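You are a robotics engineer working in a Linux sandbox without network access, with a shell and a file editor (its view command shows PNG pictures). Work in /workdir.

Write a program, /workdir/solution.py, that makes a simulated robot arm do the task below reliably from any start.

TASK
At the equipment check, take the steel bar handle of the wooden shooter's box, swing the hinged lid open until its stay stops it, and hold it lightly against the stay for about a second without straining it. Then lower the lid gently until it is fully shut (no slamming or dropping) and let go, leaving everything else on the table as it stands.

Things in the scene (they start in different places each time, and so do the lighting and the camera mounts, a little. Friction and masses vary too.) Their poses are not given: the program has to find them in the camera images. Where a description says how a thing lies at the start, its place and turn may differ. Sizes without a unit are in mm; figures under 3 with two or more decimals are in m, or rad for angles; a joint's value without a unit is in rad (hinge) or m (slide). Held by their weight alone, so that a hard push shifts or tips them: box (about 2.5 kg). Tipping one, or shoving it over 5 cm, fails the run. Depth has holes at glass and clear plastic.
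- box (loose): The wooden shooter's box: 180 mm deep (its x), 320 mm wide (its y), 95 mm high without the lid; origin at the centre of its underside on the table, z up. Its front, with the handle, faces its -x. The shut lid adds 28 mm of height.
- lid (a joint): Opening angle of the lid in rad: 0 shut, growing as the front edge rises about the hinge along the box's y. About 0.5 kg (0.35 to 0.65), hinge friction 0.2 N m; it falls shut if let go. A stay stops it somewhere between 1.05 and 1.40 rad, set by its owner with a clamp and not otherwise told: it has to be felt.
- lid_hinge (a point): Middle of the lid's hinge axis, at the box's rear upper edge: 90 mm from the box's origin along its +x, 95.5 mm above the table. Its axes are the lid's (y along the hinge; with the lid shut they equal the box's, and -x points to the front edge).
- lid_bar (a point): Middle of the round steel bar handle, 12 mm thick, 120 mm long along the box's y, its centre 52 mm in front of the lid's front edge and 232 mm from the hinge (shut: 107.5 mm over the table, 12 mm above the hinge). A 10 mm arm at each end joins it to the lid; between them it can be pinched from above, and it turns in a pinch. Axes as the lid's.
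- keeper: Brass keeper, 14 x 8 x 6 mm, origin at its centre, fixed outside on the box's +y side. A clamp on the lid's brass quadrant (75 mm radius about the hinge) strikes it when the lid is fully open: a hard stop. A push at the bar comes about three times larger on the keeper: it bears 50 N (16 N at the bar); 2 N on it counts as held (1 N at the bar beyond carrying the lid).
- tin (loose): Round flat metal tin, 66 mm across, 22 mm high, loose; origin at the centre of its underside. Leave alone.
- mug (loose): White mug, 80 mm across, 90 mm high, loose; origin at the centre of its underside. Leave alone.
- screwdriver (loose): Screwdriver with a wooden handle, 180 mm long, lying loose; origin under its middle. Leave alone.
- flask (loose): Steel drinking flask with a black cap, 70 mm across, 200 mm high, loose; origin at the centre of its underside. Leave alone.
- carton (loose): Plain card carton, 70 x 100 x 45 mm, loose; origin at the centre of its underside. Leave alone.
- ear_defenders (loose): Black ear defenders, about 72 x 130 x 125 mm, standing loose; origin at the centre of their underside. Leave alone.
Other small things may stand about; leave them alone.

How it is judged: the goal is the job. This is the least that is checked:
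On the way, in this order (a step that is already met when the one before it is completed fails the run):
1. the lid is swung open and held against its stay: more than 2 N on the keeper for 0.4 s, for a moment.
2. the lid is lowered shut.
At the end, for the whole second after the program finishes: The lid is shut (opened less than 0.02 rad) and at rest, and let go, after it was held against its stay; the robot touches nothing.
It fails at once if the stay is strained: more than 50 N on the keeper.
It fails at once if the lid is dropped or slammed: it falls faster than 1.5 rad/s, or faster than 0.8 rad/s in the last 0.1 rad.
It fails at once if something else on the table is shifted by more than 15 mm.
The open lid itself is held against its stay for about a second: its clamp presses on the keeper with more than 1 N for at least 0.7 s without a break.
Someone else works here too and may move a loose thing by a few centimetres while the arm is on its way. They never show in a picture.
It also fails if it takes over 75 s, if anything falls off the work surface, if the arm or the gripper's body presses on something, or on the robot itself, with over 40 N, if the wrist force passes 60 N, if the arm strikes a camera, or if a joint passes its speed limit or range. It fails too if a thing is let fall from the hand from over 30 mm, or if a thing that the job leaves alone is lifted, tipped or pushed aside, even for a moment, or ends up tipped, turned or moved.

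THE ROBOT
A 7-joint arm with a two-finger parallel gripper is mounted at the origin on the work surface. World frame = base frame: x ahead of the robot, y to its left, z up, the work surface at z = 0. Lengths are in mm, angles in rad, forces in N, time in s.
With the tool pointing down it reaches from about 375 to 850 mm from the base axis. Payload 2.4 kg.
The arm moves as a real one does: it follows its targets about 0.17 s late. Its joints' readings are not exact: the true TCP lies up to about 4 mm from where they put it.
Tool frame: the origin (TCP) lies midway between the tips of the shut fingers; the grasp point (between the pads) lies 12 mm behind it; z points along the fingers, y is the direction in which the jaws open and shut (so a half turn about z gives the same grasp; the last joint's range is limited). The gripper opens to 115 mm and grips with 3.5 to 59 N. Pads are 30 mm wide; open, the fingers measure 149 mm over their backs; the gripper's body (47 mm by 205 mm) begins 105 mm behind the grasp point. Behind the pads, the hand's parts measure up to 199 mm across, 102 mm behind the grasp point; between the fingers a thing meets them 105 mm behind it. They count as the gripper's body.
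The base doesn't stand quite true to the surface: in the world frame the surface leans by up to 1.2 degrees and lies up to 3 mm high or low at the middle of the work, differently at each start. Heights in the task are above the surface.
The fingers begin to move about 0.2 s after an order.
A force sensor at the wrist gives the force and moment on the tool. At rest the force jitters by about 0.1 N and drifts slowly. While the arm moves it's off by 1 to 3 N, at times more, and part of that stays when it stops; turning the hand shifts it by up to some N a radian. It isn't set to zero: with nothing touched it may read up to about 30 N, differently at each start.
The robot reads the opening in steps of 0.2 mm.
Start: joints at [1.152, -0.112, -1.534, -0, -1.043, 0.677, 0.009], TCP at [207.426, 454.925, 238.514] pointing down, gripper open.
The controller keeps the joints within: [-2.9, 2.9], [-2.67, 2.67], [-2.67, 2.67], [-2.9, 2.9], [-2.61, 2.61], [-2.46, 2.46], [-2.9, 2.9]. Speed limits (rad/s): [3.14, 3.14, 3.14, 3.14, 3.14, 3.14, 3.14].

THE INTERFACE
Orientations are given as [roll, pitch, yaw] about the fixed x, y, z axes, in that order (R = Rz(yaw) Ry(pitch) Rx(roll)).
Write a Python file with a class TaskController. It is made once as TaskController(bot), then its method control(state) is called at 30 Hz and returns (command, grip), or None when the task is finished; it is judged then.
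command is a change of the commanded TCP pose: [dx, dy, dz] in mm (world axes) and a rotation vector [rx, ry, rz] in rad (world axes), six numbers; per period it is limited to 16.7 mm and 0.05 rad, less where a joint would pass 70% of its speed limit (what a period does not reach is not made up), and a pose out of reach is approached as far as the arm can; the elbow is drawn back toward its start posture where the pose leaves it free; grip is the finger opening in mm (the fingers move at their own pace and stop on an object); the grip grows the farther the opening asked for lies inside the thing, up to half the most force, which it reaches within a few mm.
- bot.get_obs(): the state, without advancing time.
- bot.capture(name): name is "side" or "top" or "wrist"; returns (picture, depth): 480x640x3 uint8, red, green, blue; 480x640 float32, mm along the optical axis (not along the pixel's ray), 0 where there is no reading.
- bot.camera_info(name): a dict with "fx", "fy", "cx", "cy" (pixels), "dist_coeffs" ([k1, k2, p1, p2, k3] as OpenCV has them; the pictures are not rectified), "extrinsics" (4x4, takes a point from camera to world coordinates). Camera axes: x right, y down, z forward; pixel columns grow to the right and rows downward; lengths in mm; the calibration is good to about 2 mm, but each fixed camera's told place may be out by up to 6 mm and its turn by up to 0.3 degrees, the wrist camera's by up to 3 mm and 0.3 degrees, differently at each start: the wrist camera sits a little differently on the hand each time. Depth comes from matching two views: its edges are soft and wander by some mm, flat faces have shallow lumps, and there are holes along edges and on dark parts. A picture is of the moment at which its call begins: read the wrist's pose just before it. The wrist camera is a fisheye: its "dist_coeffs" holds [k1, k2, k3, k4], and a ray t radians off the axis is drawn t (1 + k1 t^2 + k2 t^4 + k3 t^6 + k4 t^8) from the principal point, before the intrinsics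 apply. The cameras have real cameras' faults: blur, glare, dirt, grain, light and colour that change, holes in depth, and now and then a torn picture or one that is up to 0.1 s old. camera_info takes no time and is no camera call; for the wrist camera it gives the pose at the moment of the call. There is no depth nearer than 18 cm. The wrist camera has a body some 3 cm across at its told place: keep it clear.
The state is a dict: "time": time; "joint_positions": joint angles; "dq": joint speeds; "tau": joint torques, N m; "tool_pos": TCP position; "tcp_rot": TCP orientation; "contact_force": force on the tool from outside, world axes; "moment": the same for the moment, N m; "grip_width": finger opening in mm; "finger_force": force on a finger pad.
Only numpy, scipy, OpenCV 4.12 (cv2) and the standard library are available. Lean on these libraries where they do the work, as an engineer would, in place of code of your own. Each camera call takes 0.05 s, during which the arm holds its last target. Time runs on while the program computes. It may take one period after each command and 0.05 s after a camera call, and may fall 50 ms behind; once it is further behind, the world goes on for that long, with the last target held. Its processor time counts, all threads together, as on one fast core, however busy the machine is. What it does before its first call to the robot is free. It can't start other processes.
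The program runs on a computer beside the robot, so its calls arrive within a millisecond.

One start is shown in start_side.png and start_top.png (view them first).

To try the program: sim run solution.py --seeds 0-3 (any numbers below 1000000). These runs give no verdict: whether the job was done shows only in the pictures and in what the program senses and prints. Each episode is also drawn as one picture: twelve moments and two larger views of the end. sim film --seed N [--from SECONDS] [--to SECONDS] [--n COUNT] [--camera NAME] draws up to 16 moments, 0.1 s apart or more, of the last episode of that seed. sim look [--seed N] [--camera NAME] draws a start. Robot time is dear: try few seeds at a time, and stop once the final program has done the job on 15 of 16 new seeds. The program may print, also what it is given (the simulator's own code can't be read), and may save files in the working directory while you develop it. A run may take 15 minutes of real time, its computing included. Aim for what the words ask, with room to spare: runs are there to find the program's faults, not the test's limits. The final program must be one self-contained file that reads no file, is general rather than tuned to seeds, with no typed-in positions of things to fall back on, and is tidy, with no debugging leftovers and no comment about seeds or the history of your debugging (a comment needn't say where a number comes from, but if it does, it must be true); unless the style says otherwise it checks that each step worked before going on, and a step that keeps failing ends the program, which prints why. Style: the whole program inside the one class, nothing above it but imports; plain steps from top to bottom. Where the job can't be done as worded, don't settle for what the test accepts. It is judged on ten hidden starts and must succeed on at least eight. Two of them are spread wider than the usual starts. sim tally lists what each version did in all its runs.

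View /workdir/start_side.png

View /workdir/start_top.png

```bash
cd /workdir; ls -la; sim --help; python3 -c "import numpy, scipy, cv2; print(numpy.__version__, scipy.__version__)"; nproc
```

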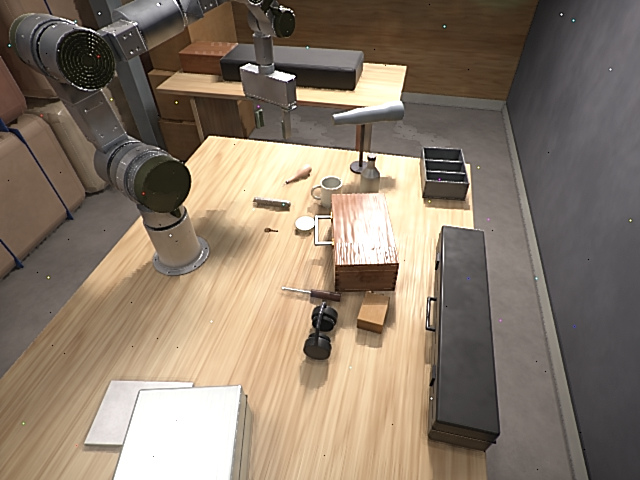

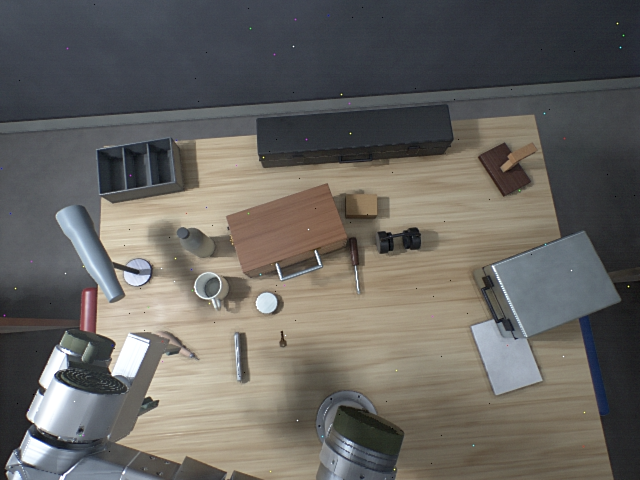

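```text
total 824
drwxr-xr-x  3 agent agent   4096 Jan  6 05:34 .
drwxr-xr-x 23 root  root    4096 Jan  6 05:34 ..
drwxr-xr-x  2 agent agent   4096 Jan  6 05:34 pics
-rw-r--r--  1 agent agent 415389 Jan  1  1970 start_side.png
-rw-r--r--  1 agent agent 411684 Jan  1  1970 start_top.png
usage: sim [-h] {run,look,film,tally} ...

positional arguments:
  {run,look,film,tally}

options:
  -h, --help            show this help message and exit
2.3.5 1.16.1
4
```

```bash
cd /workdir; sim run --help; sim look --help; sim film --help; for s in 1 2 3 4 5 6; do sim look --seed $s --camera top; done; ls pics
```

```text
usage: sim run [-h] [--seeds SEEDS] [--film] program

positional arguments:
  program

options:
  -h, --help     show this help message and exit
  --seeds SEEDS
  --film
usage: sim look [-h] [--seed SEED] [--camera CAMERA]

options:
  -h, --help       show this help message and exit
  --seed SEED
  --camera CAMERA
usage: sim film [-h] [--seed SEED] [--from START] [--to STOP] [--n N]
                [--camera CAMERA]

options:
  -h, --help       show this help message and exit
  --seed SEED
  --from START
  --to STOP
  --n N
  --camera CAMERA
picture: /workdir/pics/look_1.png
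picture: /workdir/pics/look_2.png
picture: /workdir/pics/look_3.png
picture: /workdir/pics/look_4.png
picture: /workdir/pics/look_5.png
picture: /workdir/pics/look_6.png
look_1.png
look_2.png
look_3.png
look_4.png
look_5.png
look_6.png
```

```bash
cd /workdir; python3 -c "
import cv2,numpy as np
im=[cv2.imread(f'pics/look_{i}.png') for i in range(1,7)]
print(im[0].shape)
cv2.imwrite('m.png',np.vstack([np.hstack(im[:3]),np.hstack(im[3:])]))"
mkdir -p d
cat > cap.py <<'E'
import numpy as np, pickle, time, os
class TaskController:
    def __init__(s,bot):
        s.bot=bot
    def control(s,st):
        o={'st':st}
        for n in ('top','side','wrist'):
            o[n]=(s.bot.camera_info(n),)+tuple(s.bot.capture(n))
        k=len(os.listdir('d'))
        pickle.dump(o,open(f'd/cap{k}.pkl','wb'))
        print(st); print({n:o[n][0] for n in ('top','side','wrist')})
        return None
E
sim run cap.py --seeds 0; ls d
```

View /workdir/m.png

```text
(480, 640, 3)
seed 0: ran (1.45 s)
  peaks (forces smoothed over 0.04 s; joint_speed as a share of its limit): {'wrist_N': 1.11, 'joint_speed': 0.01}
  printed:
    {'time': 0.0, 'joint_positions': array([ 1.15183897e+00, -1.06585785e-01, -1.54428154e+00, -2.53098215e-05,
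           -1.04537064e+00,  6.76671961e-01,  8.81830352e-03]), 'dq': array([-0.00679668,  0.0189305 , -0.02781808,  0.00228462, -0.01013592,
            0.0075773 ,  0.00034583]), 'tau': array([-8.94190695e-02, -3.41968143e+01,  3.90211941e+01, -4.02489252e+00,
            2.62568178e+00,  1.47010917e-01,  2.88348819e-02]), 'tool_pos': array([205.01985001, 449.53923681, 229.98955773]), 'tcp_rot': array([-3.14140753, -0.01814478, -1.99857725]), 'contact_force': array([  3.8185226 ,   7.30706274, -12.2372796 ]), 'moment': array([ 0.33201832, -0.04365638,  0.07613733]), 'finger_force': 0.0, 'grip_width': 115.27499999999999}
    {'top': {'fx': 382.3, 'fy': 382.3, 'cx': 322.2, 'cy': 246.3, 'dist_coeffs': array([0., 0., 0., 0., 0.]), 'extrinsics': array([[ 1.08521052e-02, -9.80714376e-01,  1.95144932e-01,
             2.72360609e+02],
           [-9.99889538e-01, -8.66077715e-03,  1.20790110e-02,
             1.73542505e+01],
           [-1.01559530e-02, -1.95254459e-01, -9.80700032e-01,
             1.22570479e+03],
           [ 0.00000000e+00,  0.00000000e+00,  0.00000000e+00,
             1.00000000e+00]])}, 'side': {'fx': 390.7, 'fy': 390.15, 'cx': 324.14, 'cy': 242.49, 'dist_coeffs': array([-0.05513,  0.06234, -0.00062,  0.00087, -0.02063]), 'extrinsics': array([[ 9.79619910e-01,  1.38873253e-01, -1.45117372e-01,
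             6.66874716e+02],
           [ 2.00666214e-01, -7.08394967e-01,  6.76690210e-01,
            -7.51954731e+02],
           [-8.82624525e-03, -6.92019357e-01, -7.21824984e-01,
             9.25123963e+02],
           [ 0.00000000e+00,  0.00000000e+00,  0.00000000e+00,
             1.00000000e+00]])}, 'wrist': {'fx': 298.97600000000006, 'fy': 299.072, 'cx': 319.93600000000004, 'cy': 232.49200000000002, 'dist_coeffs': array([-0.02246, -0.0009 ,  0.0005 , -0.00083]), 'extrinsics': array([[ 9.09750038e-01, -4.03108652e-01, -9.92888860e-02,
             2.17239503e+02],
           [-4.15156325e-01, -8.83172446e-01, -2.18292592e-01,
             5.22497796e+02],
           [ 3.06424222e-04,  2.39812103e-01, -9.70819273e-01,
             4.20249086e+02],
           [ 0.00000000e+00,  0.00000000e+00,  0.00000000e+00,
             1.00000000e+00]])}}
1 run
cap0.pkl
```

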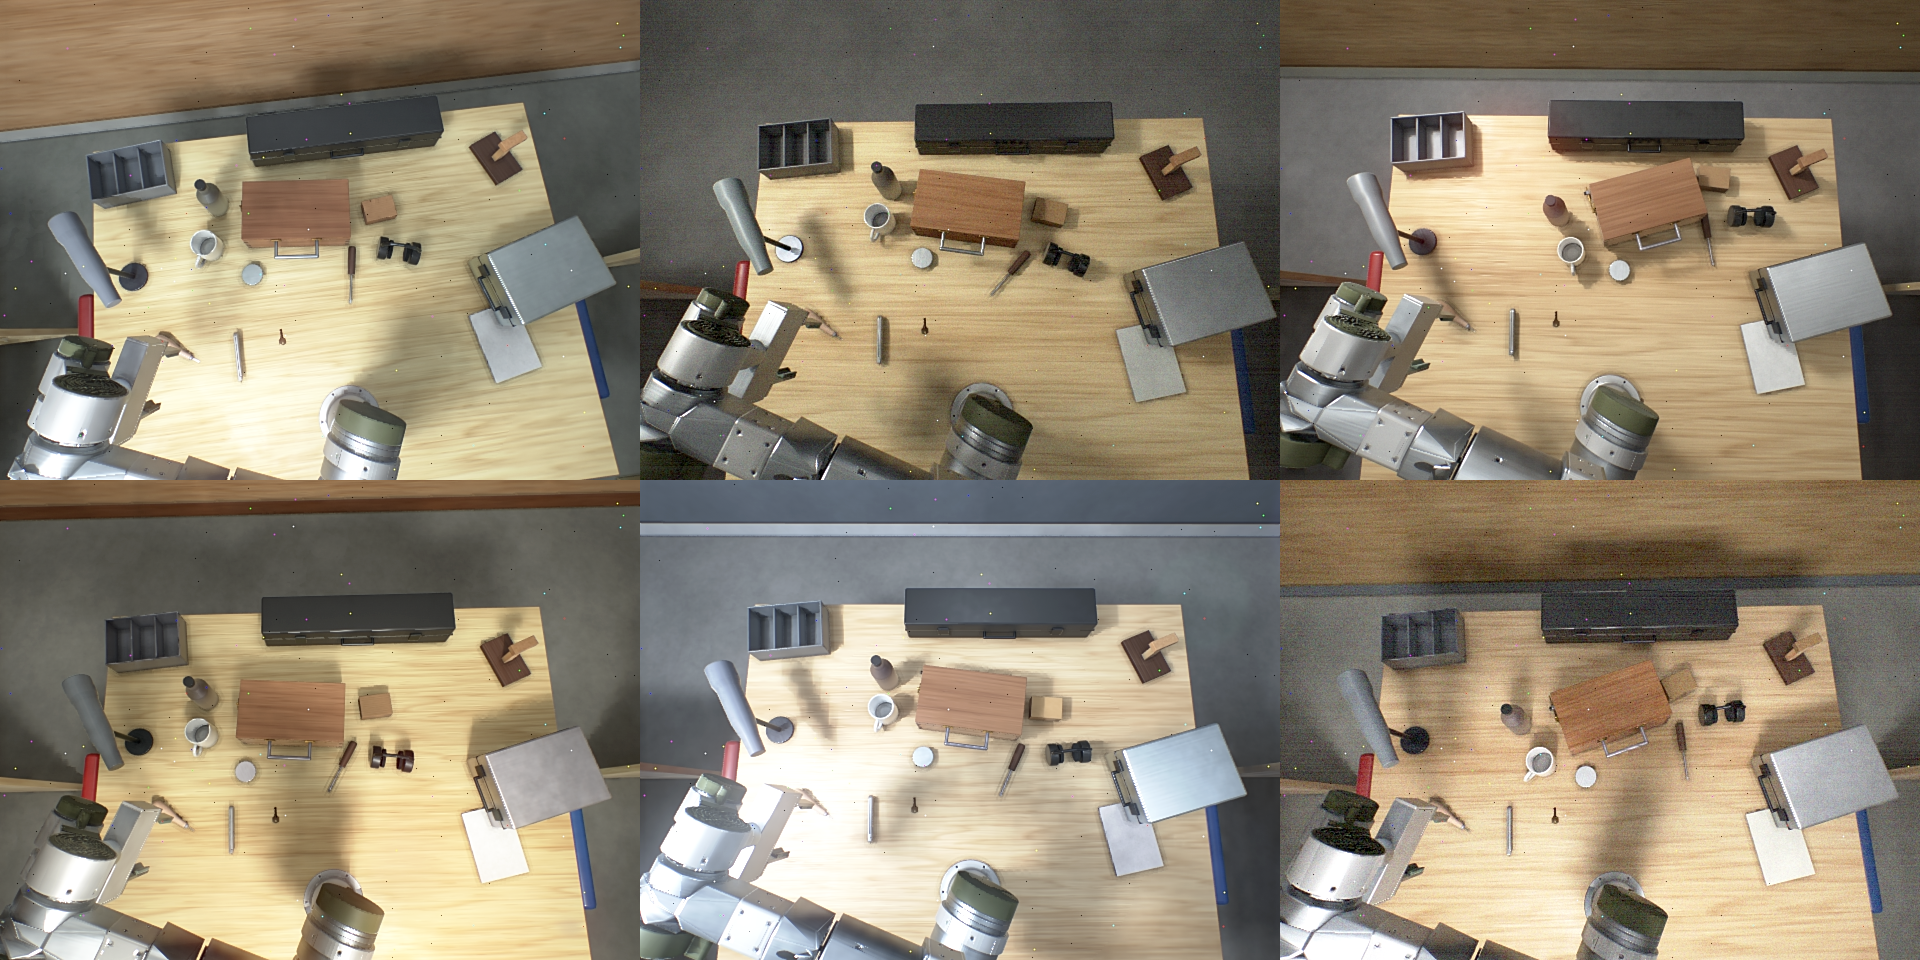

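```bash
cd /workdir; cat > v.py <<'E'
import pickle,numpy as np,cv2
def cloud(info,d,fish=False):
    K=np.array([[info['fx'],0,info['cx']],[0,info['fy'],info['cy']],[0,0,1]])
    uv=np.stack(np.meshgrid(np.arange(640.),np.arange(480.)),-1).reshape(-1,1,2)
    D=np.array(info['dist_coeffs'])
    xy=(cv2.fisheye.undistortPoints(uv,K,D) if fish else cv2.undistortPoints(uv,K,D)).reshape(480,640,2)
    P=np.dstack([xy*d[...,None],d]);E=info['extrinsics']
    return P@E[:3,:3].T+E[:3,3]
def col(z,d,lo=-20,hi=180):
    c=cv2.applyColorMap(np.clip((z-lo)/(hi-lo)*255,0,255).astype(np.uint8),cv2.COLORMAP_TURBO);c[d==0]=0;return c
if __name__=='__main__':
    o=pickle.load(open('d/cap0.pkl','rb'))
    r=[]
    for n in('top','side','wrist'):
        i,im,d=o[n];P=cloud(i,d,n=='wrist')
        r.append(np.vstack([im[...,::-1],col(P[...,2],d)]))
    cv2.imwrite('m.png',np.hstack(r))
    from scipy.spatial.transform import Rotation as R
    Rt=R.from_euler('xyz',o['st']['tcp_rot']).as_matrix();E=o['wrist'][0]['extrinsics']
    print(Rt.T@E[:3,:3],Rt.T@(E[:3,3]-o['st']['tool_pos']))
E
python3 v.py
```

View /workdir/m.png

```text
[[ 3.39233509e-04  9.75010530e-01  2.22158390e-01]
 [-9.99999936e-01  3.56348855e-04 -3.69574136e-05]
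 [-1.15199756e-04 -2.22158364e-01  9.75010589e-01]] [ -67.98972639   19.11307819 -191.52818786]
```

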